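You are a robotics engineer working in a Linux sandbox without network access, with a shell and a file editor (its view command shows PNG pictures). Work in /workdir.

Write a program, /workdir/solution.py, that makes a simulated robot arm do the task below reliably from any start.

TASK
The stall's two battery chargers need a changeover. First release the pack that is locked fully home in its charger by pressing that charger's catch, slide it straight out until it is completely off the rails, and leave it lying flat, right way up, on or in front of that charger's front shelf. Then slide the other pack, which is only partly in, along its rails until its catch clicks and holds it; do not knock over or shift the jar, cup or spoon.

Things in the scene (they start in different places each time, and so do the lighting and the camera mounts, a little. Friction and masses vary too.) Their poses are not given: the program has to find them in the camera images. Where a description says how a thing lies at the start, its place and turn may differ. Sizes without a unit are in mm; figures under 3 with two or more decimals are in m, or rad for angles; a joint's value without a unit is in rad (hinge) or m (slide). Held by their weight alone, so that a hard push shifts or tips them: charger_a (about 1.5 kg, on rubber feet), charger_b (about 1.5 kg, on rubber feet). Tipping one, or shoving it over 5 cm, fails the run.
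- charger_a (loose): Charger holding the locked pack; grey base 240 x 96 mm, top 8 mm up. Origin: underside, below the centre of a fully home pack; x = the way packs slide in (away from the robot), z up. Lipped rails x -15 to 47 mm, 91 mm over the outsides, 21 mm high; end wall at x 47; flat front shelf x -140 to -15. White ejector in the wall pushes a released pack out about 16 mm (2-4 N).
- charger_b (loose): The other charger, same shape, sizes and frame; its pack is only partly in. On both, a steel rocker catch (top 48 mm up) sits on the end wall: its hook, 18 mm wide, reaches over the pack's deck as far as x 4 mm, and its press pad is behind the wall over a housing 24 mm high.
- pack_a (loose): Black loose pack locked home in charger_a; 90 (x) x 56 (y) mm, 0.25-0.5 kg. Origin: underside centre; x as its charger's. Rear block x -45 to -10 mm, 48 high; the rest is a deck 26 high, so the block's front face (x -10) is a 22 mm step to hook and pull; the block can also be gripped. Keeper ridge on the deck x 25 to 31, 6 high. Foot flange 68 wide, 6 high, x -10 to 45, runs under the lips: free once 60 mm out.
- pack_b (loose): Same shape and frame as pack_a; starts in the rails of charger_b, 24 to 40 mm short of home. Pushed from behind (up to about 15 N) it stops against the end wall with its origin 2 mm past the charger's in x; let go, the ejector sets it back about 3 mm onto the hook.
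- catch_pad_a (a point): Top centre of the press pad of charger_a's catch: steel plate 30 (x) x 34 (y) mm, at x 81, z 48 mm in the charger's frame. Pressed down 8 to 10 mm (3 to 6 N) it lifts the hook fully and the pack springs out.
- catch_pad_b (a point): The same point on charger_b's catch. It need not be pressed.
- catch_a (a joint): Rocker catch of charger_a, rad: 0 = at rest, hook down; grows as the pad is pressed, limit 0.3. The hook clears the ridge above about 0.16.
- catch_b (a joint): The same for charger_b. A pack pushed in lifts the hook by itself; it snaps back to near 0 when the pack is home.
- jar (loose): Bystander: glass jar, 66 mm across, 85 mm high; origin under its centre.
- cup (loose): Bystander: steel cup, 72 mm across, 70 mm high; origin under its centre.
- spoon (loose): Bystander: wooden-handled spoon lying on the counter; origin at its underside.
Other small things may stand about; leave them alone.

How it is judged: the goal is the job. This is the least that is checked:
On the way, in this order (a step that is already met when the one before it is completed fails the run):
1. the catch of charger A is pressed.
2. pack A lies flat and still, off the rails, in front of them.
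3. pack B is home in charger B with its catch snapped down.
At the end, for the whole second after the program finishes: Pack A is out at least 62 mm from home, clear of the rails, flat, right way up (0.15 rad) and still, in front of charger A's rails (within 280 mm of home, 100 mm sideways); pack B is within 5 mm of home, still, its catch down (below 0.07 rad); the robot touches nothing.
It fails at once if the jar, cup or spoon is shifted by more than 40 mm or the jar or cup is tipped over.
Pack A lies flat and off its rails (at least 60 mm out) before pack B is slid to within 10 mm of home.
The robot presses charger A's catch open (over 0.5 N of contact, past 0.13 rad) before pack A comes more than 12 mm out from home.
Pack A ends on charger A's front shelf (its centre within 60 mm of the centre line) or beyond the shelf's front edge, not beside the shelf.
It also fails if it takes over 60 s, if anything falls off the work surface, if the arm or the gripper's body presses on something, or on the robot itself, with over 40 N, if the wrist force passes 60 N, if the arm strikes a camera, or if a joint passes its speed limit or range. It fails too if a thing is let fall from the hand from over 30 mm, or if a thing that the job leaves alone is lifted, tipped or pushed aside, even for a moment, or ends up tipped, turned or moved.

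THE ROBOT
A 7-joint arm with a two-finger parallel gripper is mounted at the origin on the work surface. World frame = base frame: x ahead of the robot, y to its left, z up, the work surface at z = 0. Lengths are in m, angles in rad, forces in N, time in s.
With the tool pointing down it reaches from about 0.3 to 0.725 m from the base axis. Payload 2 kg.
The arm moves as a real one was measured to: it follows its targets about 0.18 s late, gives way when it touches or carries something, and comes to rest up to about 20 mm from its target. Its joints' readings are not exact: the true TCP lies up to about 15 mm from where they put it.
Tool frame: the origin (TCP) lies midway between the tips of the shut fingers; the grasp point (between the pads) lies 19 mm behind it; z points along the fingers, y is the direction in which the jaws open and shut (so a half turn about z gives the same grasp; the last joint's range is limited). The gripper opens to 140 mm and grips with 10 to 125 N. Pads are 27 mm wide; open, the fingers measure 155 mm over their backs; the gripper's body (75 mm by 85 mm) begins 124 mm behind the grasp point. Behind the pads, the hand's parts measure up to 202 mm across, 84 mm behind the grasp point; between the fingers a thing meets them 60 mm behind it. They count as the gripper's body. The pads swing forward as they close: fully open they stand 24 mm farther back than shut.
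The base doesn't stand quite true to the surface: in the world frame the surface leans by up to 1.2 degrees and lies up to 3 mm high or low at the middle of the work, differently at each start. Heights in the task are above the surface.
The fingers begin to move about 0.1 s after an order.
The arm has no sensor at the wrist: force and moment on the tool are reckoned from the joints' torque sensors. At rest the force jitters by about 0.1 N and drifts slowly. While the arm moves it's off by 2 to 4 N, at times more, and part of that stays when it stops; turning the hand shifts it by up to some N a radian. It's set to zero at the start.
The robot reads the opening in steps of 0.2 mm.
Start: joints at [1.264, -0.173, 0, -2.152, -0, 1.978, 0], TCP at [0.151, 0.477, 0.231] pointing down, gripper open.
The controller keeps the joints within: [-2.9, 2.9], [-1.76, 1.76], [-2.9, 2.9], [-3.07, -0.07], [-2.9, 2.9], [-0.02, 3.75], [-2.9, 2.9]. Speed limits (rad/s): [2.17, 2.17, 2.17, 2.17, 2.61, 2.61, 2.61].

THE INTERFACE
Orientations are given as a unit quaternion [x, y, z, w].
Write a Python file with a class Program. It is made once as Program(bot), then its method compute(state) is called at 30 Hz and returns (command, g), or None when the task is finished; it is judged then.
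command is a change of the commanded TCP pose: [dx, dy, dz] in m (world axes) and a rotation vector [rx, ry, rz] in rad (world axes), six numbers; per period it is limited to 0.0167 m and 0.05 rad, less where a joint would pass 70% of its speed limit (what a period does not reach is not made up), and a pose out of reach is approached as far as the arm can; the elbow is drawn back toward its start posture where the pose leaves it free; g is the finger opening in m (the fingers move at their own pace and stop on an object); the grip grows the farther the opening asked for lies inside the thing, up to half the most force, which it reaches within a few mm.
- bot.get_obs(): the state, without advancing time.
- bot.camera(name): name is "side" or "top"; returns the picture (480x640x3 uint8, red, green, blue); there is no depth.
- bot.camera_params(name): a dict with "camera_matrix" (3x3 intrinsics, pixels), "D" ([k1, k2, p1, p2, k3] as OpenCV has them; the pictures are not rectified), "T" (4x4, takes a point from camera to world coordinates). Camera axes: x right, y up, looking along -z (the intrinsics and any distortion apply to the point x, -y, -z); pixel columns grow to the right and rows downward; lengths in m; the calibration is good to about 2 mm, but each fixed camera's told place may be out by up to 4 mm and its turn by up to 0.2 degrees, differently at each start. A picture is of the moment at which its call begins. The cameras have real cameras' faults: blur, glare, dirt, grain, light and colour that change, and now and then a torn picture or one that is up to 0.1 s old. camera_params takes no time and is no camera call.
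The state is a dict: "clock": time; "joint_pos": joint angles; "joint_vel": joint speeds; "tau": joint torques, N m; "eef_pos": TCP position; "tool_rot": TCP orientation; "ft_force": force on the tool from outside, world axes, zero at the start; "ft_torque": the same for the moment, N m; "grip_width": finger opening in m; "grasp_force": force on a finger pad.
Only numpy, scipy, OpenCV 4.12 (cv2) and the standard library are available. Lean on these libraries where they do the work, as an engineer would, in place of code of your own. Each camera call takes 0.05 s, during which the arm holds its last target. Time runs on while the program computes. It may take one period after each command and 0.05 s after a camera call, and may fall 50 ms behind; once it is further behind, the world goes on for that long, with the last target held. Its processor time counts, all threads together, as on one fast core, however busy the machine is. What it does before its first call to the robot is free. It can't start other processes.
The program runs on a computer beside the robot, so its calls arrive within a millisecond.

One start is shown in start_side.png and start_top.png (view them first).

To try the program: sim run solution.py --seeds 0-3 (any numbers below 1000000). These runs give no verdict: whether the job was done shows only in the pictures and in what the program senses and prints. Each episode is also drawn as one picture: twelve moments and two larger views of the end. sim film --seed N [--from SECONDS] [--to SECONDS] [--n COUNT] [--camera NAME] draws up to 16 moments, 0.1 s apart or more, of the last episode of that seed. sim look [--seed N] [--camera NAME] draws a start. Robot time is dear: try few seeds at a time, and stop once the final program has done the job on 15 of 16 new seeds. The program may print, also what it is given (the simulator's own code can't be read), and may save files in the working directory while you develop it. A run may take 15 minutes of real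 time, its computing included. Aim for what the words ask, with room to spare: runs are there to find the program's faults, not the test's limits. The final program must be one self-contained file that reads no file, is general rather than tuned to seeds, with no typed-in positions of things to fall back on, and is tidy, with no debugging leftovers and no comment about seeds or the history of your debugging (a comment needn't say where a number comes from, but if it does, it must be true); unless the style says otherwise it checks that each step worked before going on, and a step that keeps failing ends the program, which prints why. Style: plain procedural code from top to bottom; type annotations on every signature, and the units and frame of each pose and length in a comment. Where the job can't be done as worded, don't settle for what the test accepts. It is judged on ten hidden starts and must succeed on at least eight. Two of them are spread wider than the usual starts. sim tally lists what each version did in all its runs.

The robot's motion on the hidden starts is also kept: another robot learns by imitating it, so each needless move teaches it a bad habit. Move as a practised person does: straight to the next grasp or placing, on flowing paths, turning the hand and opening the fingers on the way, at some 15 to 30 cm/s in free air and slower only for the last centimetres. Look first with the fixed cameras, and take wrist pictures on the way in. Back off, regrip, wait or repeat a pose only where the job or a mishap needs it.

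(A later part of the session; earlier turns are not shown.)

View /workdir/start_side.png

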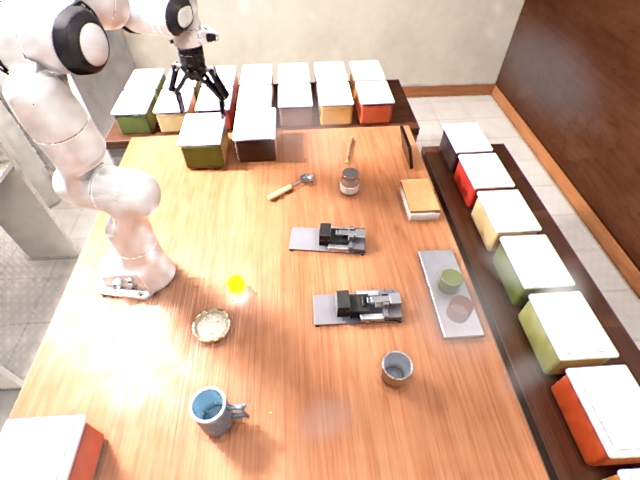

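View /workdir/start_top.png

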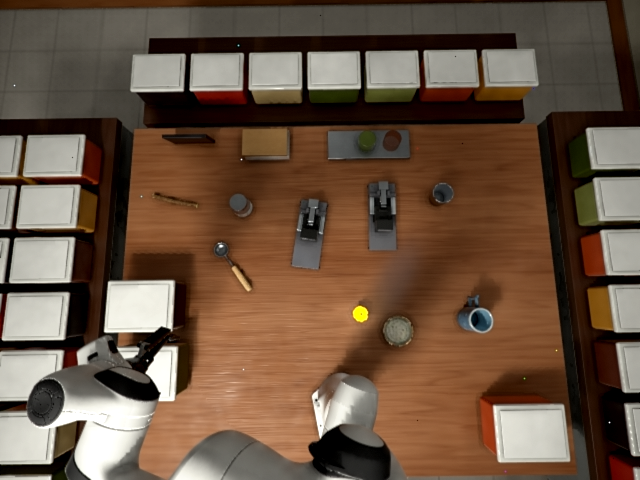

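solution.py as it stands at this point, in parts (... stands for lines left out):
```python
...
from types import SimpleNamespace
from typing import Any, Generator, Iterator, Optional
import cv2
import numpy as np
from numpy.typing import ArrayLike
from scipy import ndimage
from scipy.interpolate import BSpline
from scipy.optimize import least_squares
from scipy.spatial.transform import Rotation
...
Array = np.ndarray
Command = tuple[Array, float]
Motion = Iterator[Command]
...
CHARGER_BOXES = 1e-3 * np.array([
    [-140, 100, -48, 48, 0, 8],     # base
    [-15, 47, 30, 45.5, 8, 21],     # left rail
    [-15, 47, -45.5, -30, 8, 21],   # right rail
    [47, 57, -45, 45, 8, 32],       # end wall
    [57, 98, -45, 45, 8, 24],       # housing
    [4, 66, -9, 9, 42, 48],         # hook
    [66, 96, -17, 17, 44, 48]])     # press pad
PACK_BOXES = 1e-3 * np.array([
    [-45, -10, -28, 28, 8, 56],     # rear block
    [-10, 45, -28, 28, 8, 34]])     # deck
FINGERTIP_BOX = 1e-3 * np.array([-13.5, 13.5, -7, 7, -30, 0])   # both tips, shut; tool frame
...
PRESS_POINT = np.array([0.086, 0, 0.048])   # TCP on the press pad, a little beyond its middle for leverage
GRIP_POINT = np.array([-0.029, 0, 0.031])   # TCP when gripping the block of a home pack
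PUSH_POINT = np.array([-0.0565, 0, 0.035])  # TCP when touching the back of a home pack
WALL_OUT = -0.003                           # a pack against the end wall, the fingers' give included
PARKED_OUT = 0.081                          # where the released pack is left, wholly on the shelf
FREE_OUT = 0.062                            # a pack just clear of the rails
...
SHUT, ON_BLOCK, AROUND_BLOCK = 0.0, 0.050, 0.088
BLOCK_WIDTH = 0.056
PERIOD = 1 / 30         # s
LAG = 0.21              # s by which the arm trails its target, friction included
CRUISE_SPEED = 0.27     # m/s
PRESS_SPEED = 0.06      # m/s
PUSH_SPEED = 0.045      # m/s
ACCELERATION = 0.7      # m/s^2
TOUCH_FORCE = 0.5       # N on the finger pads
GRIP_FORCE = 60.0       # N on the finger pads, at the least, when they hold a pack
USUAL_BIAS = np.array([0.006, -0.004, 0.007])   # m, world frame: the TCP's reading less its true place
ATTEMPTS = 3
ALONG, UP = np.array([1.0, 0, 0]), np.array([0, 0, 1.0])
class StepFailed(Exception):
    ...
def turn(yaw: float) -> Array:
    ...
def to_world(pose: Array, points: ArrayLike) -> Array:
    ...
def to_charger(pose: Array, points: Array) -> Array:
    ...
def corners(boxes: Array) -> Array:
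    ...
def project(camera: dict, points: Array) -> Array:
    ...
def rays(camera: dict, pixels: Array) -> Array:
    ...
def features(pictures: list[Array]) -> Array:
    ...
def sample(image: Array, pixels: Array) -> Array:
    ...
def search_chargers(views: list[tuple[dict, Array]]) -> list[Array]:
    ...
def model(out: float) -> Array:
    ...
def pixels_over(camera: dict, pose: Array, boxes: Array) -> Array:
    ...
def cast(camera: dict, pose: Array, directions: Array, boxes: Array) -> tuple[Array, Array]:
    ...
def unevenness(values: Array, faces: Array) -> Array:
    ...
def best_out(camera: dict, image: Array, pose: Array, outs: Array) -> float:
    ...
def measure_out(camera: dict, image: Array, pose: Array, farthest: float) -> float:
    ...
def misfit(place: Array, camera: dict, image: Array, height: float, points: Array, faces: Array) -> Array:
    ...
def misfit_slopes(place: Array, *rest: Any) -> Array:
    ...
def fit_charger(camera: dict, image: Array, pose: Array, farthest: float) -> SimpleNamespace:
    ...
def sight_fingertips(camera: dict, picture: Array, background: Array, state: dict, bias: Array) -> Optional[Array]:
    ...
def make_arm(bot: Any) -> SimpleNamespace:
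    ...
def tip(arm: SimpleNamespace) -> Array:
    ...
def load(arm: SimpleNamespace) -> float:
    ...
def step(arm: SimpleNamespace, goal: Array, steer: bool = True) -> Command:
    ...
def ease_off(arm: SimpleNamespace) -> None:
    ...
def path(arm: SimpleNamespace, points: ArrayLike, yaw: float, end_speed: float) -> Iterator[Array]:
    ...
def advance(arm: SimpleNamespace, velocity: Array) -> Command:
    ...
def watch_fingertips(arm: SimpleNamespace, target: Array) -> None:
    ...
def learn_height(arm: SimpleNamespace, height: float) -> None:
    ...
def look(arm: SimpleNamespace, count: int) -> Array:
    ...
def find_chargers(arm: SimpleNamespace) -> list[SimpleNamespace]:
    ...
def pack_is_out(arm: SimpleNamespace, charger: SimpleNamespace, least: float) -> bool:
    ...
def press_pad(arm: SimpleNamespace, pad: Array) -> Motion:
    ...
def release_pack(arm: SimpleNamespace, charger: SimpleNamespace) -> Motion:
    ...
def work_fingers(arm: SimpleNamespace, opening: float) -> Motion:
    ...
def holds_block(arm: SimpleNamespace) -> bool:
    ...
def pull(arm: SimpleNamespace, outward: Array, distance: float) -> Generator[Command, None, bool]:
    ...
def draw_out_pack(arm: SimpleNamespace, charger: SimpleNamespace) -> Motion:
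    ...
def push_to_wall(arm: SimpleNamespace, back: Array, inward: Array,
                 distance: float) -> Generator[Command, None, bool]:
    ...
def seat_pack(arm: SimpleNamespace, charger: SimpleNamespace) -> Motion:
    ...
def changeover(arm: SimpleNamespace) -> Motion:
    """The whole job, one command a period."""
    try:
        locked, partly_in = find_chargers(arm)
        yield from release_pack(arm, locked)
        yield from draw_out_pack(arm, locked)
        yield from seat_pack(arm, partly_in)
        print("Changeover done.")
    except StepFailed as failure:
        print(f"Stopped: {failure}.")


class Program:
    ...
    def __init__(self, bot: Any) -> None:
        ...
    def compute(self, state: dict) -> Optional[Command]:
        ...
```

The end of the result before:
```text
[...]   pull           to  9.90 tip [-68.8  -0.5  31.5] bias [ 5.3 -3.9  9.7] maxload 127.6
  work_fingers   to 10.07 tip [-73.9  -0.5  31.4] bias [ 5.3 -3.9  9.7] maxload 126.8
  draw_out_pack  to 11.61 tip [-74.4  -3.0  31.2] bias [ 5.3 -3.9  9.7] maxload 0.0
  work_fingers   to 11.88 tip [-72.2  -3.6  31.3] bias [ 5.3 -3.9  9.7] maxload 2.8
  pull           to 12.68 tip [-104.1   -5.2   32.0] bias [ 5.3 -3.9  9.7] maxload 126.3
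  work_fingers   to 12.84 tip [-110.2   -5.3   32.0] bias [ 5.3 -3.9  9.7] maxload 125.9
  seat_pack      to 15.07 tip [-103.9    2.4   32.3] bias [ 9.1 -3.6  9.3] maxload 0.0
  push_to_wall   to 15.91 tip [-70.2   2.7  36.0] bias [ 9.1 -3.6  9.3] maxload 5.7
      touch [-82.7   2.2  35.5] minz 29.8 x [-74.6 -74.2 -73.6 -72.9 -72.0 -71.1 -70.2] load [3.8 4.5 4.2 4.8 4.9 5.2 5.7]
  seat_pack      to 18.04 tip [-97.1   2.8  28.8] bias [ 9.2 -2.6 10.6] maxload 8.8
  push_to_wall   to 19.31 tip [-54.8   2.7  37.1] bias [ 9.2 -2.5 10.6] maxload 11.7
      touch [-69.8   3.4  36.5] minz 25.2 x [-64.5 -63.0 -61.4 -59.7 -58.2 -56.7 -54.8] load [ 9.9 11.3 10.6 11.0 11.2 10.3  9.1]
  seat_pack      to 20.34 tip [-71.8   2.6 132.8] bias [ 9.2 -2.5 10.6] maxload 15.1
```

```bash
cd /workdir; : > final.txt; for r in 1000-1003 1004-1007 1008-1011 1012-1015; do sim run solution.py --seeds $r > out.txt; cat out.txt >> final.txt; grep -v -e printed -e drawn out.txt; [ $(grep -c 'Changeover done' out.txt) = 4 ] || break; done
python3 - <<'E'
import cv2,re,numpy as np
o=[]
for s,p in re.findall(r'seed (\d+) drawn, picture: (\S+)',open('final.txt').read()):
    im=cv2.imread(p);t=np.vstack([im[830:1040,820:1040],im[815:945,190:410]])
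    t=cv2.resize(t,None,fx=2.25,fy=2.25,interpolation=cv2.INTER_CUBIC);o.append(cv2.putText(t,s,(5,25),0,.8,(0,255,255),2))
for k in range(len(o)//8):cv2.imwrite(f'f{k}.png',np.vstack([np.hstack(o[8*k+i:8*k+i+4]) for i in(0,4)]))
E
```

View /workdir/f0.png

View /workdir/f1.png

```text
seed 1000: ran (13.92 s, 0.82 s of it while the program computed)
  peaks (forces smoothed over 0.04 s; joint_speed as a share of its limit): {'wrist_N': 16.96, 'joint_speed': 0.59}
    Changeover done.
seed 1001: ran (16.98 s, 0.93 s of it while the program computed)
  peaks (forces smoothed over 0.04 s; joint_speed as a share of its limit): {'wrist_N': 16.16, 'joint_speed': 0.51}
    Changeover done.
seed 1002: ran (13.6 s, 0.82 s of it while the program computed)
  peaks (forces smoothed over 0.04 s; joint_speed as a share of its limit): {'wrist_N': 15.81, 'joint_speed': 0.54}
    Changeover done.
seed 1003: ran (13.23 s, 0.88 s of it while the program computed)
  peaks (forces smoothed over 0.04 s; joint_speed as a share of its limit): {'wrist_N': 18.3, 'joint_speed': 0.6}
    Changeover done.
4 run
seed 1004: ran (13.34 s, 1.06 s of it while the program computed)
  peaks (forces smoothed over 0.04 s; joint_speed as a share of its limit): {'wrist_N': 19.75, 'joint_speed': 0.45}
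    Changeover done.
seed 1005: ran (13.23 s, 0.82 s of it while the program computed)
  peaks (forces smoothed over 0.04 s; joint_speed as a share of its limit): {'wrist_N': 16.77, 'joint_speed': 0.5}
    Changeover done.
seed 1006: ran (15.11 s, 1.24 s of it while the program computed)
  peaks (forces smoothed over 0.04 s; joint_speed as a share of its limit): {'wrist_N': 19.5, 'joint_speed': 0.61}
    Changeover done.
seed 1007: ran (13.47 s, 0.76 s of it while the program computed)
  peaks (forces smoothed over 0.04 s; joint_speed as a share of its limit): {'wrist_N': 17.88, 'joint_speed': 0.64}
    Changeover done.
4 run
seed 1008: ran (14.57 s, 0.97 s of it while the program computed)
  peaks (forces smoothed over 0.04 s; joint_speed as a share of its limit): {'wrist_N': 21.81, 'joint_speed': 0.44}
    Changeover done.
seed 1009: ran (13.37 s, 0.8 s of it while the program computed)
  peaks (forces smoothed over 0.04 s; joint_speed as a share of its limit): {'wrist_N': 17.55, 'joint_speed': 0.54}
    Changeover done.
seed 1010: ran (15.0 s, 1.25 s of it while the program computed)
  peaks (forces smoothed over 0.04 s; joint_speed as a share of its limit): {'wrist_N': 16.47, 'joint_speed': 0.45}
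    Changeover done.
seed 1011: ran (17.15 s, 0.8 s of it while the program computed)
  peaks (forces smoothed over 0.04 s; joint_speed as a share of its limit): {'wrist_N': 16.65, 'joint_speed': 0.58}
    Changeover done.
4 run
seed 1012: ran (12.57 s, 0.72 s of it while the program computed)
  peaks (forces smoothed over 0.04 s; joint_speed as a share of its limit): {'wrist_N': 18.93, 'joint_speed': 0.51}
    Changeover done.
seed 1013: ran (13.82 s, 1.31 s of it while the program computed)
  peaks (forces smoothed over 0.04 s; joint_speed as a share of its limit): {'wrist_N': 17.94, 'joint_speed': 0.58}
    Changeover done.
seed 1014: ran (14.36 s, 0.88 s of it while the program computed)
  peaks (forces smoothed over 0.04 s; joint_speed as a share of its limit): {'wrist_N': 14.32, 'joint_speed': 0.52}
    Changeover done.
seed 1015: ran (14.59 s, 1.12 s of it while the program computed)
  peaks (forces smoothed over 0.04 s; joint_speed as a share of its limit): {'wrist_N': 18.85, 'joint_speed': 0.67}
    Changeover done.
4 run
```

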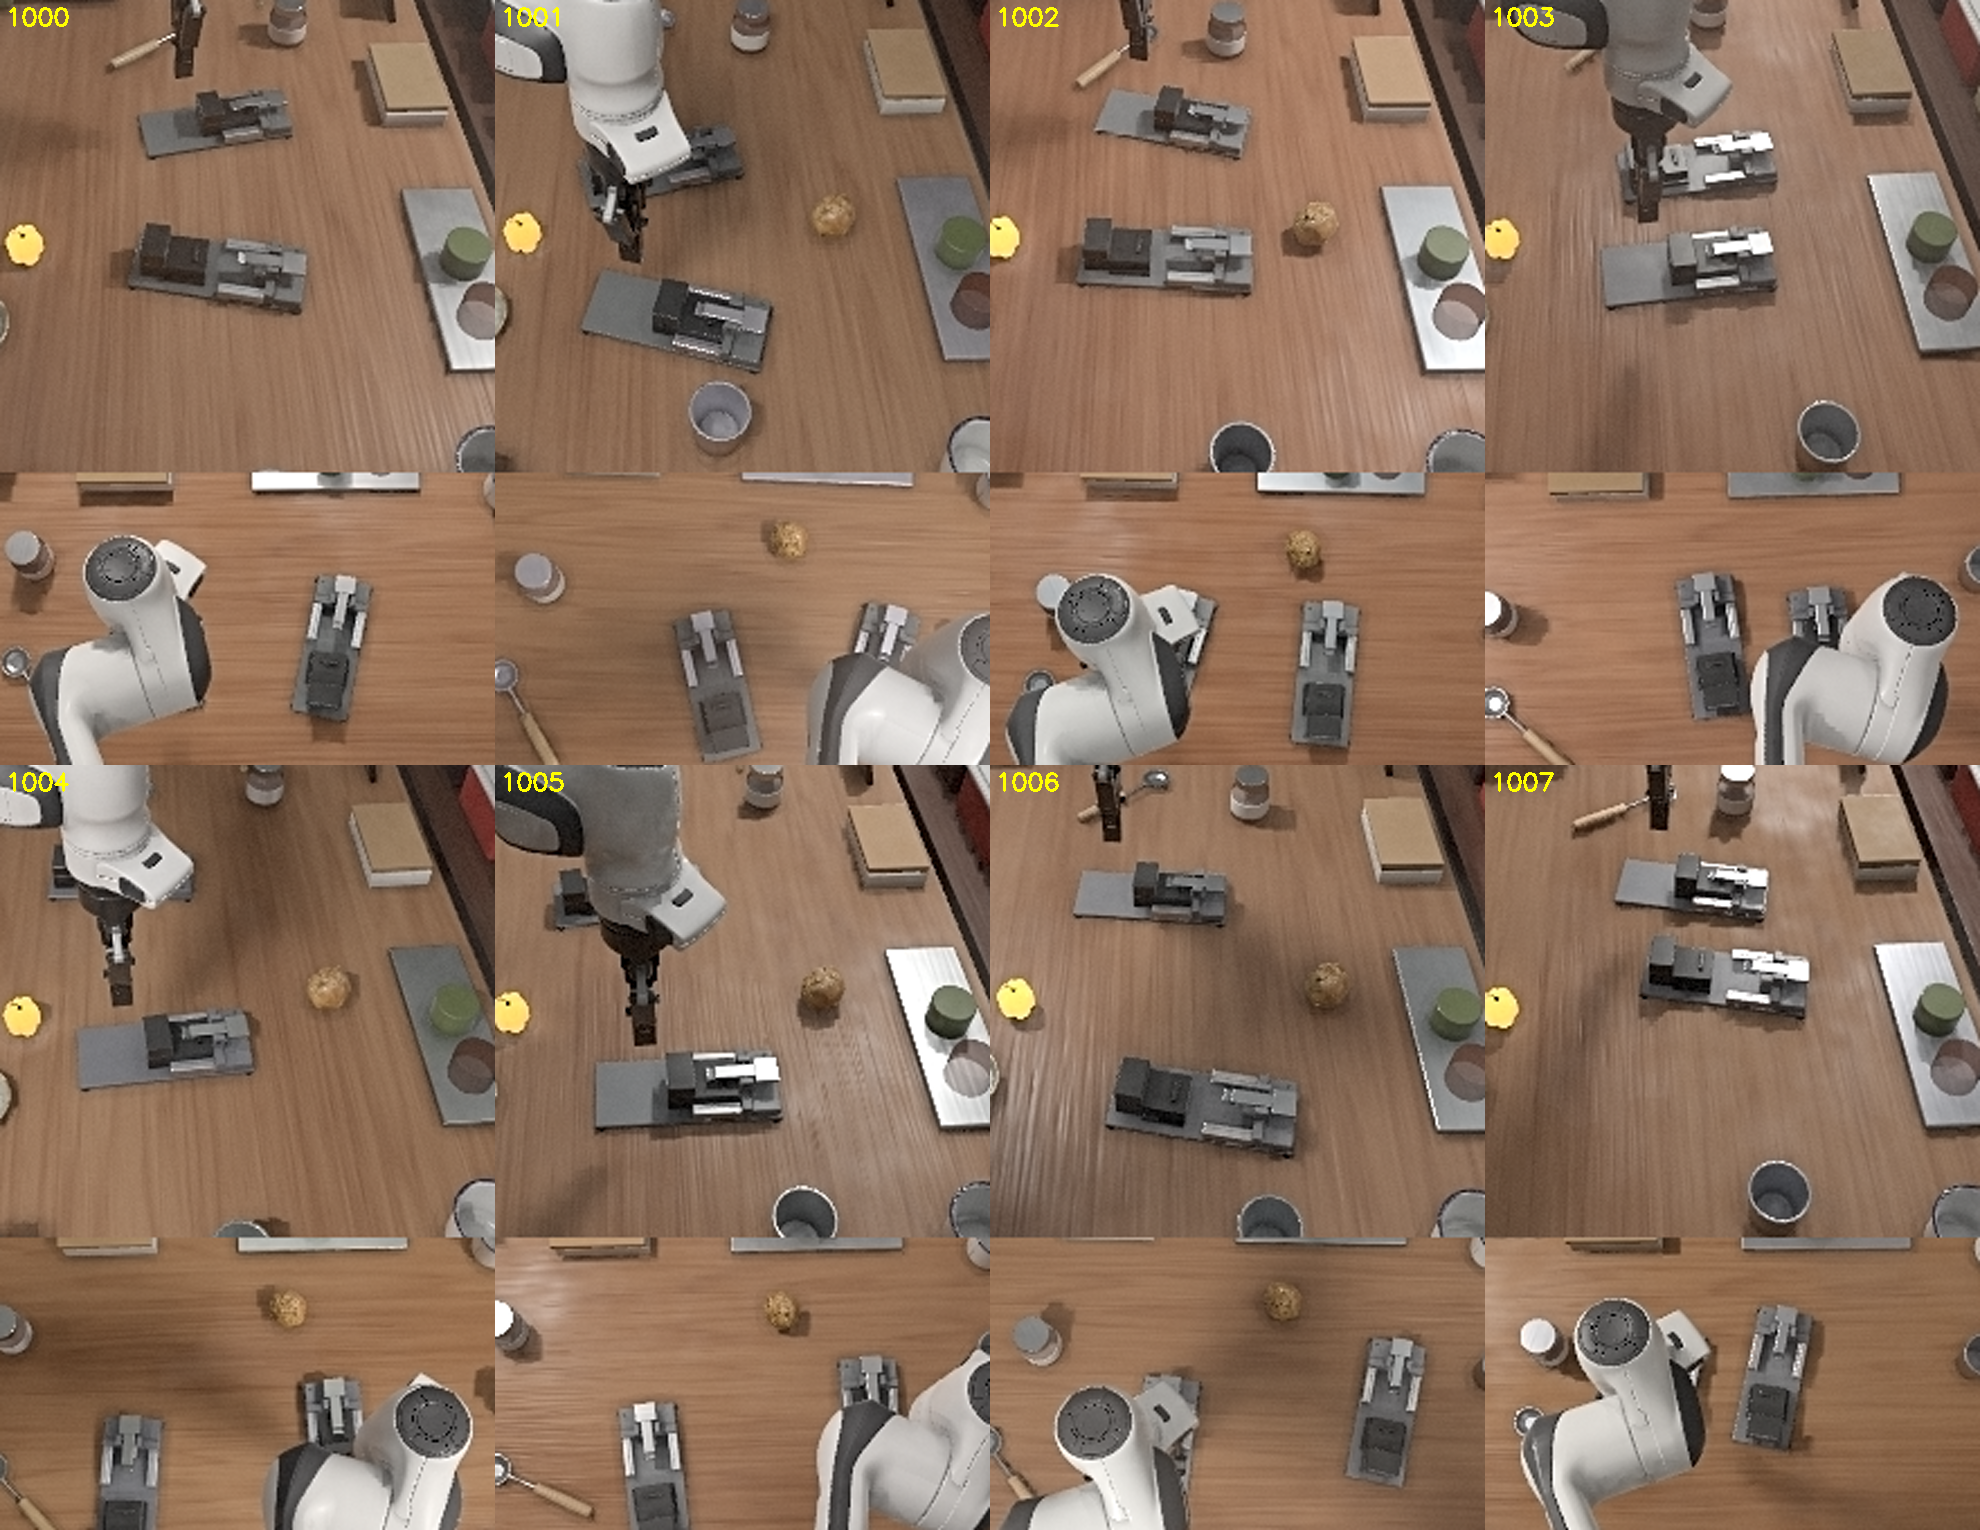

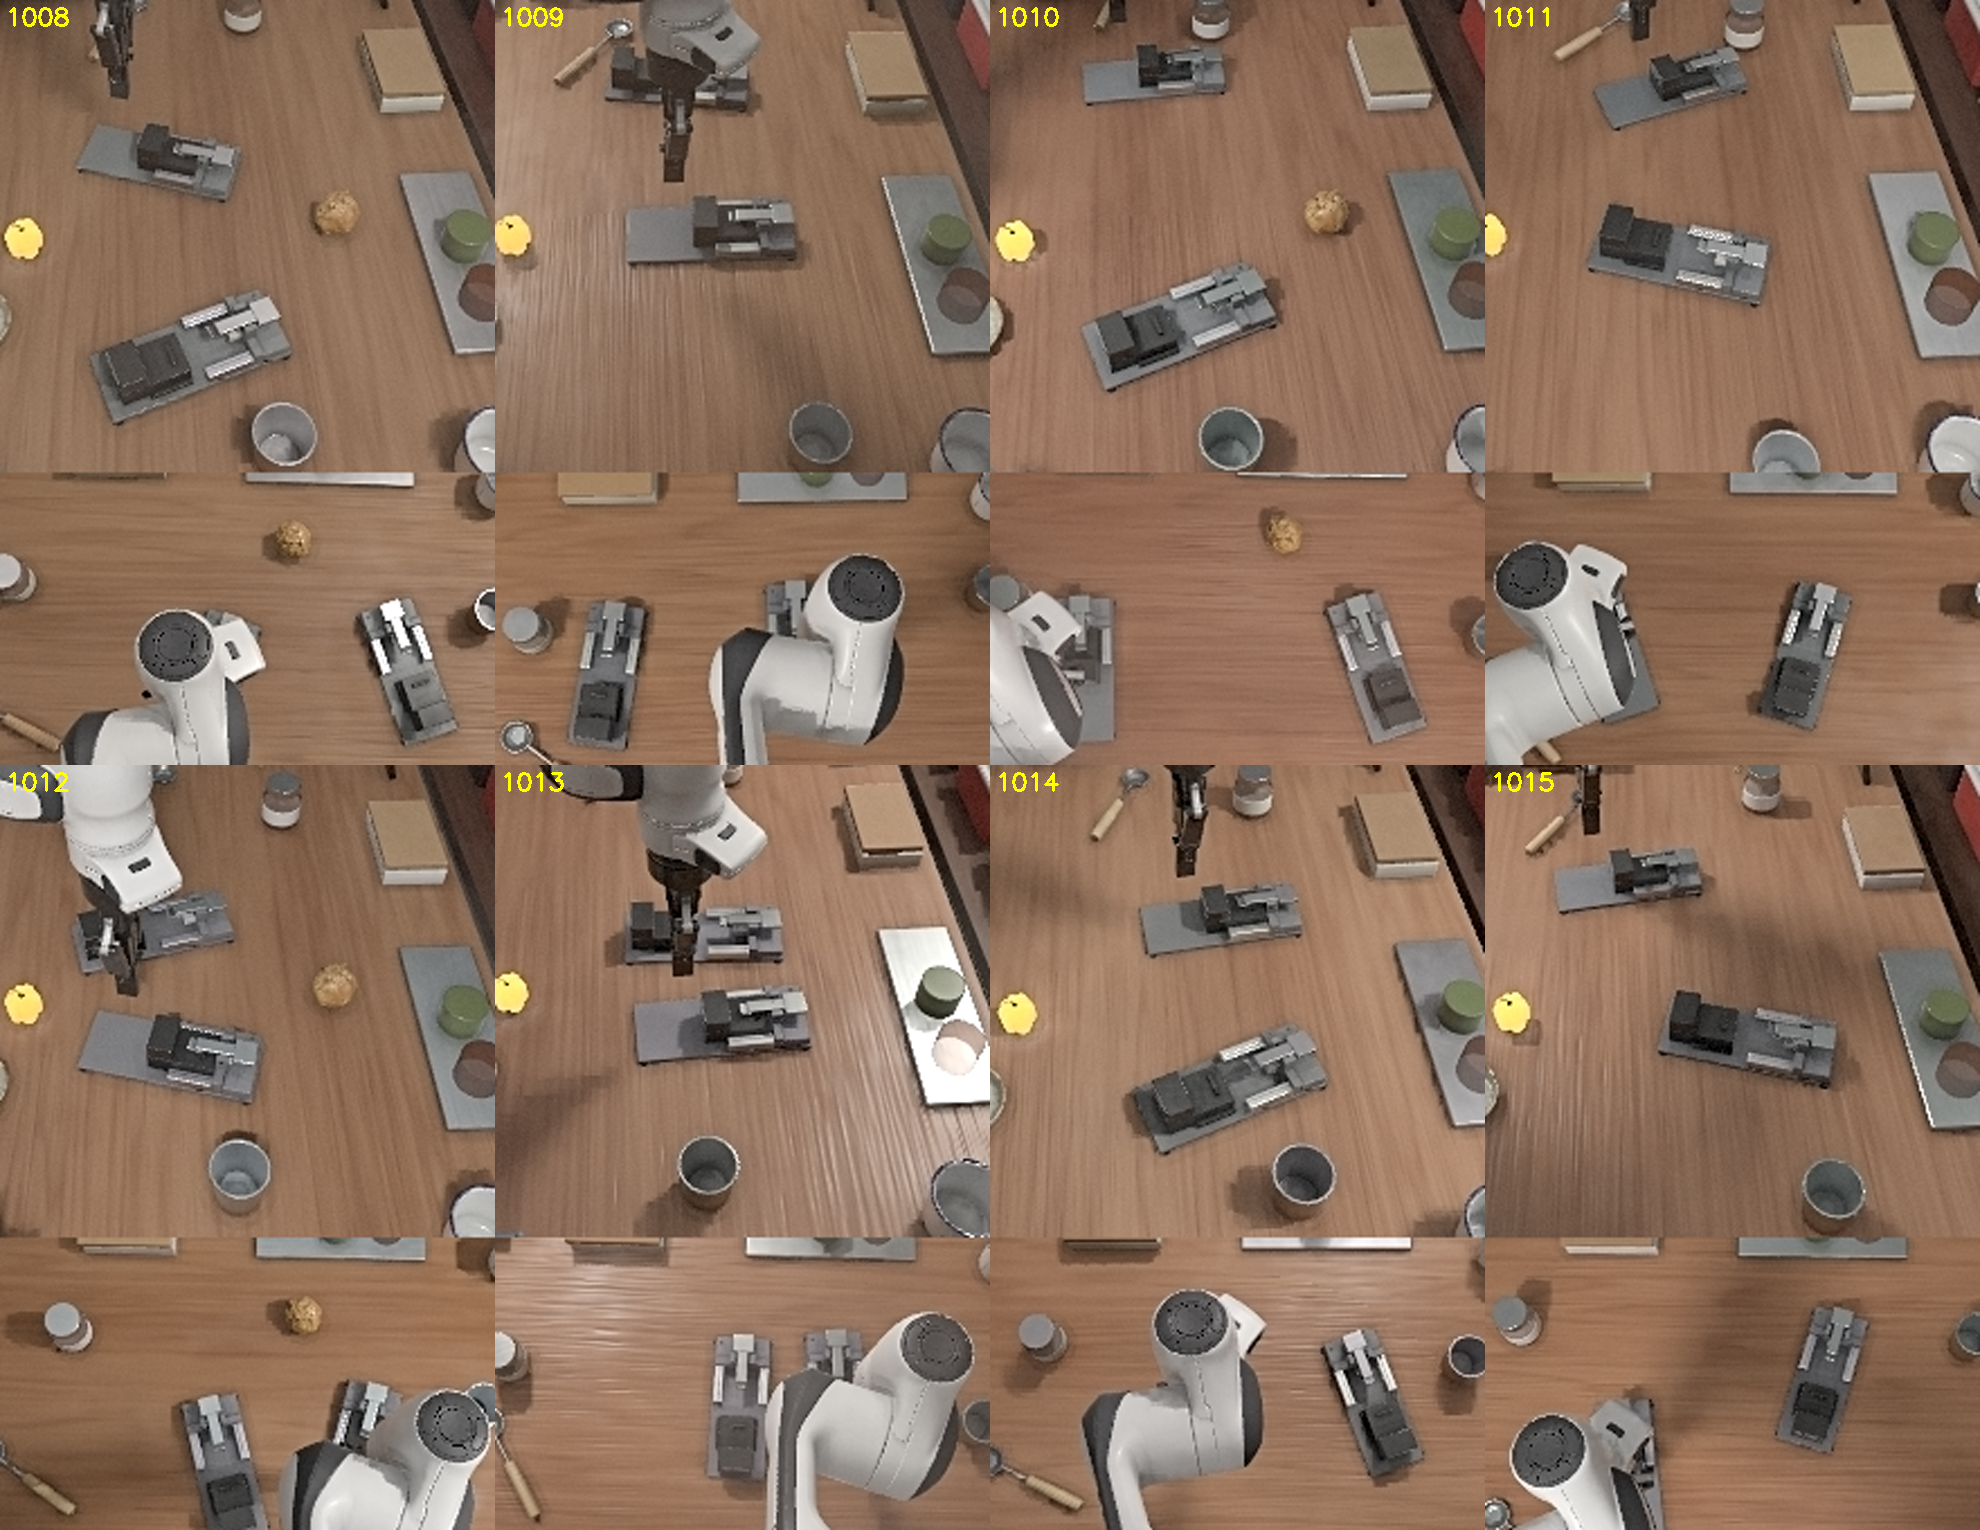

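```bash
cd /workdir; for s in 1001 1011; do p=$(sim film --seed $s --from 8 --to 15.5 --n 16 --camera side | awk '/picture/{print $NF}'); cp $p g$s.png; done; sim tally
```

View /workdir/g1001.png

View /workdir/g1011.png

```text
version 1, grab.py: 7 runs, on seeds 0-1,8-9,11,14,16; peak wrist force 0 N, highest fall 0 mm, largest shift of a thing to be left alone 0 mm
version 2, exp1.py: 1 runs, on seeds 1; peak wrist force 16 N, highest fall 0 mm, largest shift of a thing to be left alone 0 mm
version 3, dbg.py: 1 runs, on seeds 0; peak wrist force 14 N, highest fall 0 mm, largest shift of a thing to be left alone 0 mm
version 4, dbg.py: 4 runs, on seeds 2-5; peak wrist force 16 N, highest fall 0 mm, largest shift of a thing to be left alone 0 mm
version 5, dbg.py: 5 runs, on seeds 5-9; peak wrist force 19 N, highest fall 0 mm, largest shift of a thing to be left alone 0 mm
version 6, dbg.py: 5 runs, on seeds 33-34,39,42,46; peak wrist force 20 N, highest fall 0 mm, largest shift of a thing to be left alone 0 mm
version 7, fault.py: 1 runs, on seeds 14; peak wrist force 21 N, highest fall 0 mm, largest shift of a thing to be left alone 0 mm
version 8, fault.py: 1 runs, on seeds 16; peak wrist force 19 N, highest fall 0 mm, largest shift of a thing to be left alone 0 mm
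version 9, solution.py as it stands: 16 runs, on seeds 1000-1015; peak wrist force 22 N, highest fall 0 mm, largest shift of a thing to be left alone 0 mm
```

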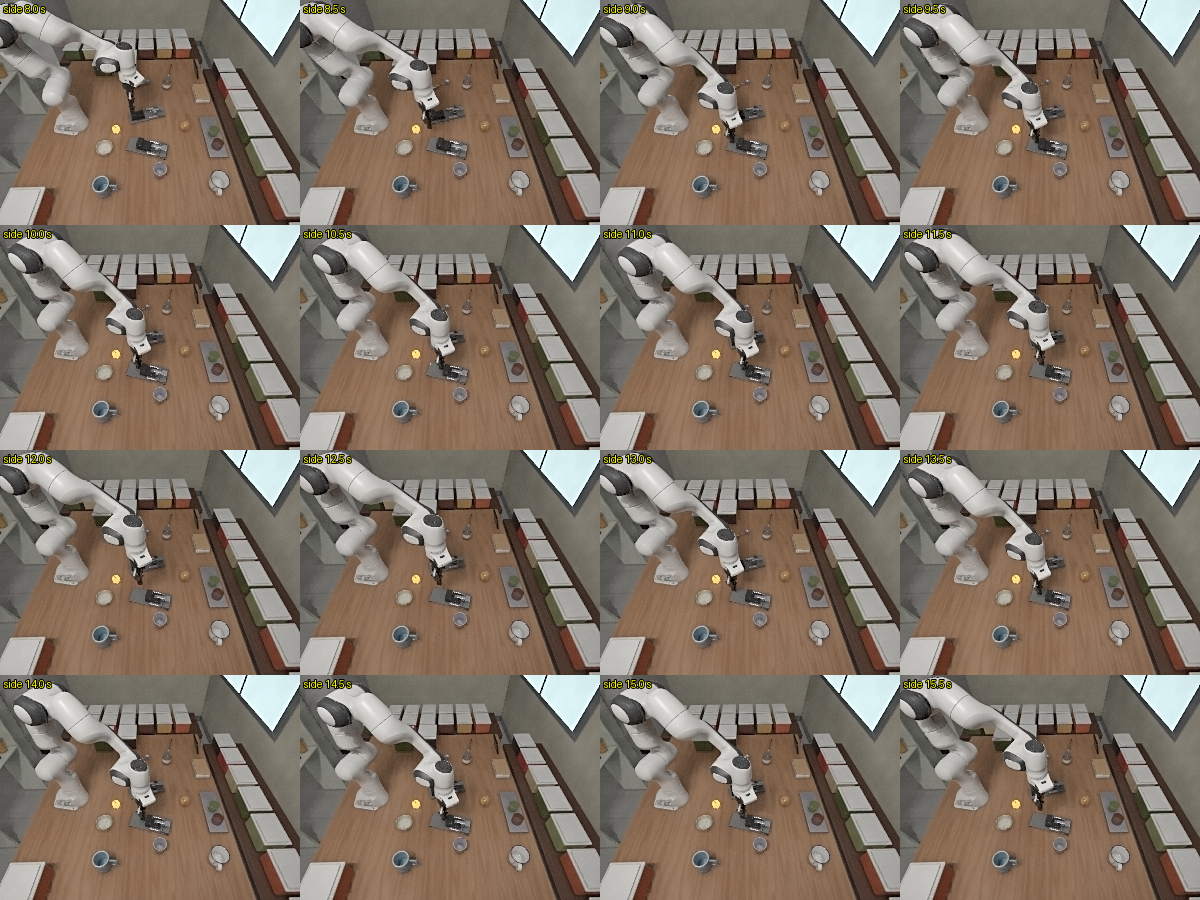

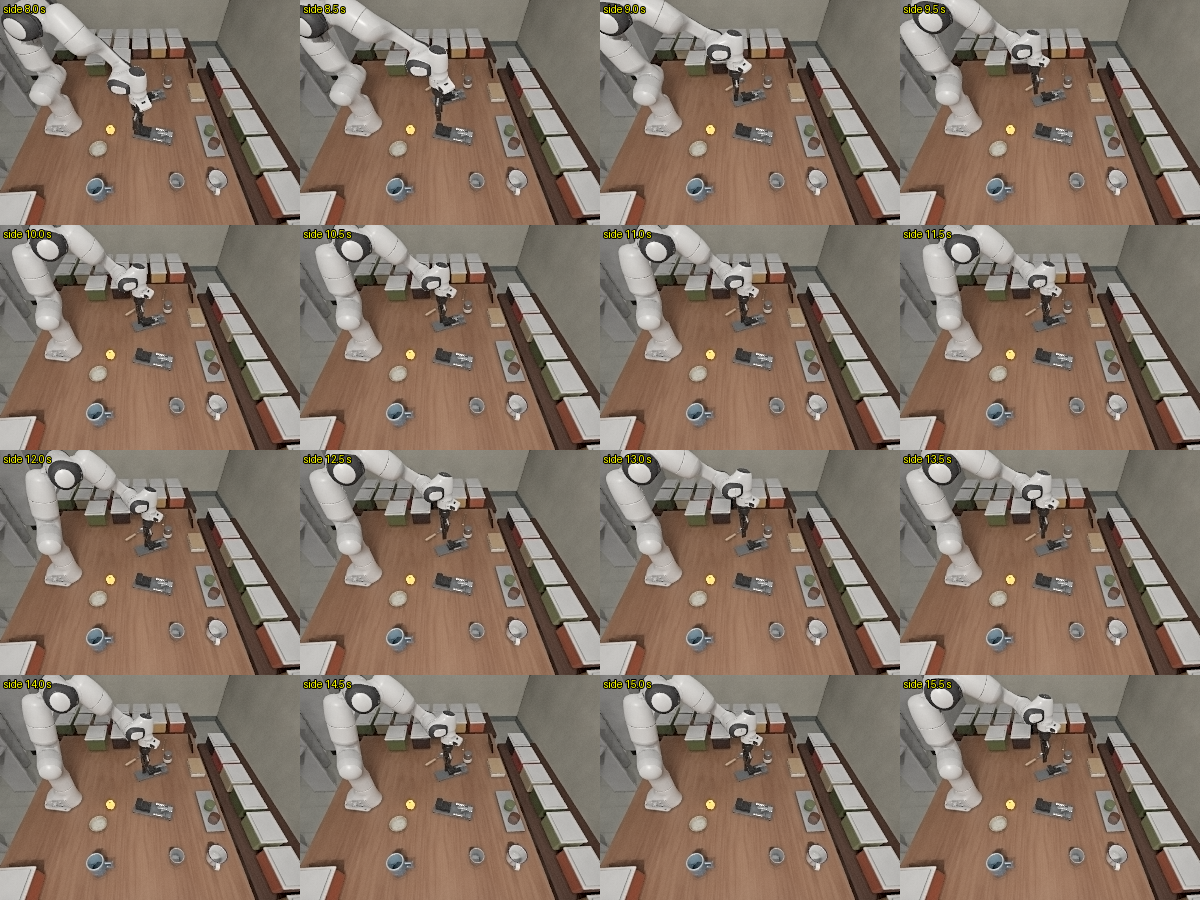

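```bash
cd /workdir; python3 - <<'E'
import subprocess,cv2,numpy as np
rows=[]
for s,ts,c in((1001,(1,12.3,16.5),(.5,.665)),(1011,(1,12.9,16.8),(.505,.43))):
    r=[]
    for t in ts:
        p=subprocess.run(f'sim film --seed {s} --from {t} --to {t+.1} --n 1 --camera side',shell=True,capture_output=True,text=True).stdout.split()[-1]
        im=cv2.imread(p);ys,xs=np.nonzero(im.max(2)>0);im=im[:ys.max()+1,:xs.max()+1];h,w=im.shape[:2];print(im.shape)
        im=cv2.resize(cv2.getRectSubPix(im,(int(w*.2),int(h*.18)),(c[0]*w,c[1]*h)),(640,432),interpolation=cv2.INTER_CUBIC)
        r.append(cv2.putText(im,f'{s} {t}s',(5,25),0,.8,(0,255,255),2))
    rows.append(np.hstack(r))
cv2.imwrite('m.png',np.vstack(rows))
E
```

View /workdir/m.png

```text
(450, 600, 3)
(450, 600, 3)
(450, 600, 3)
(450, 600, 3)
(450, 600, 3)
(450, 600, 3)
```

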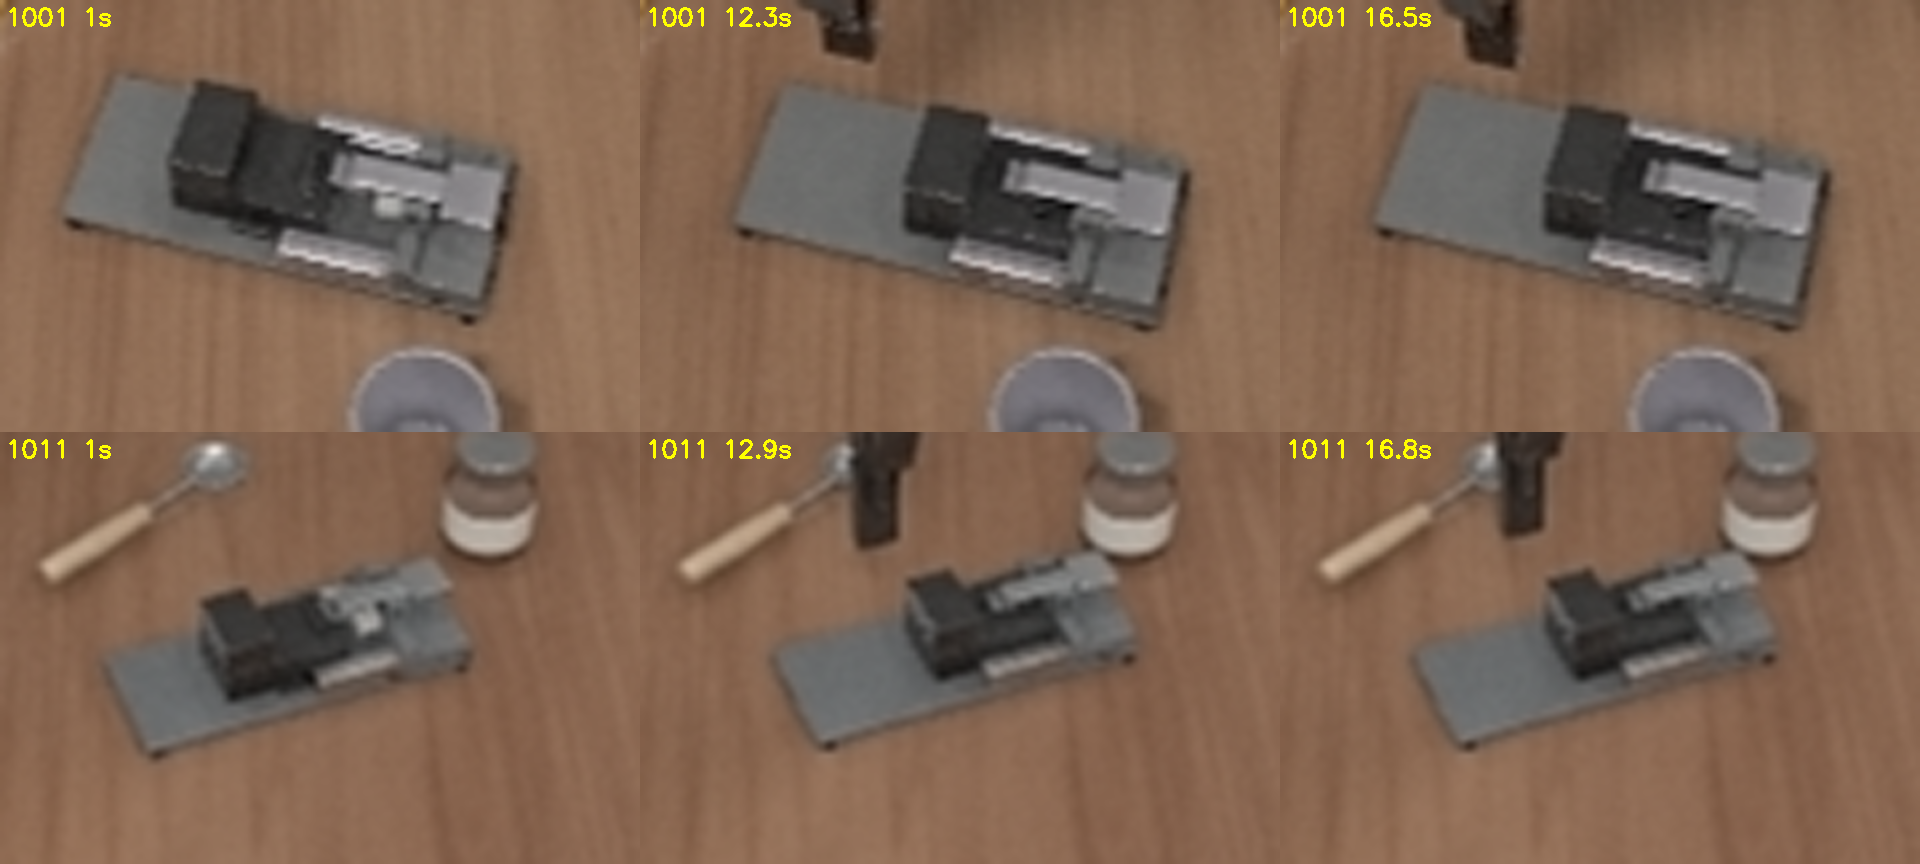

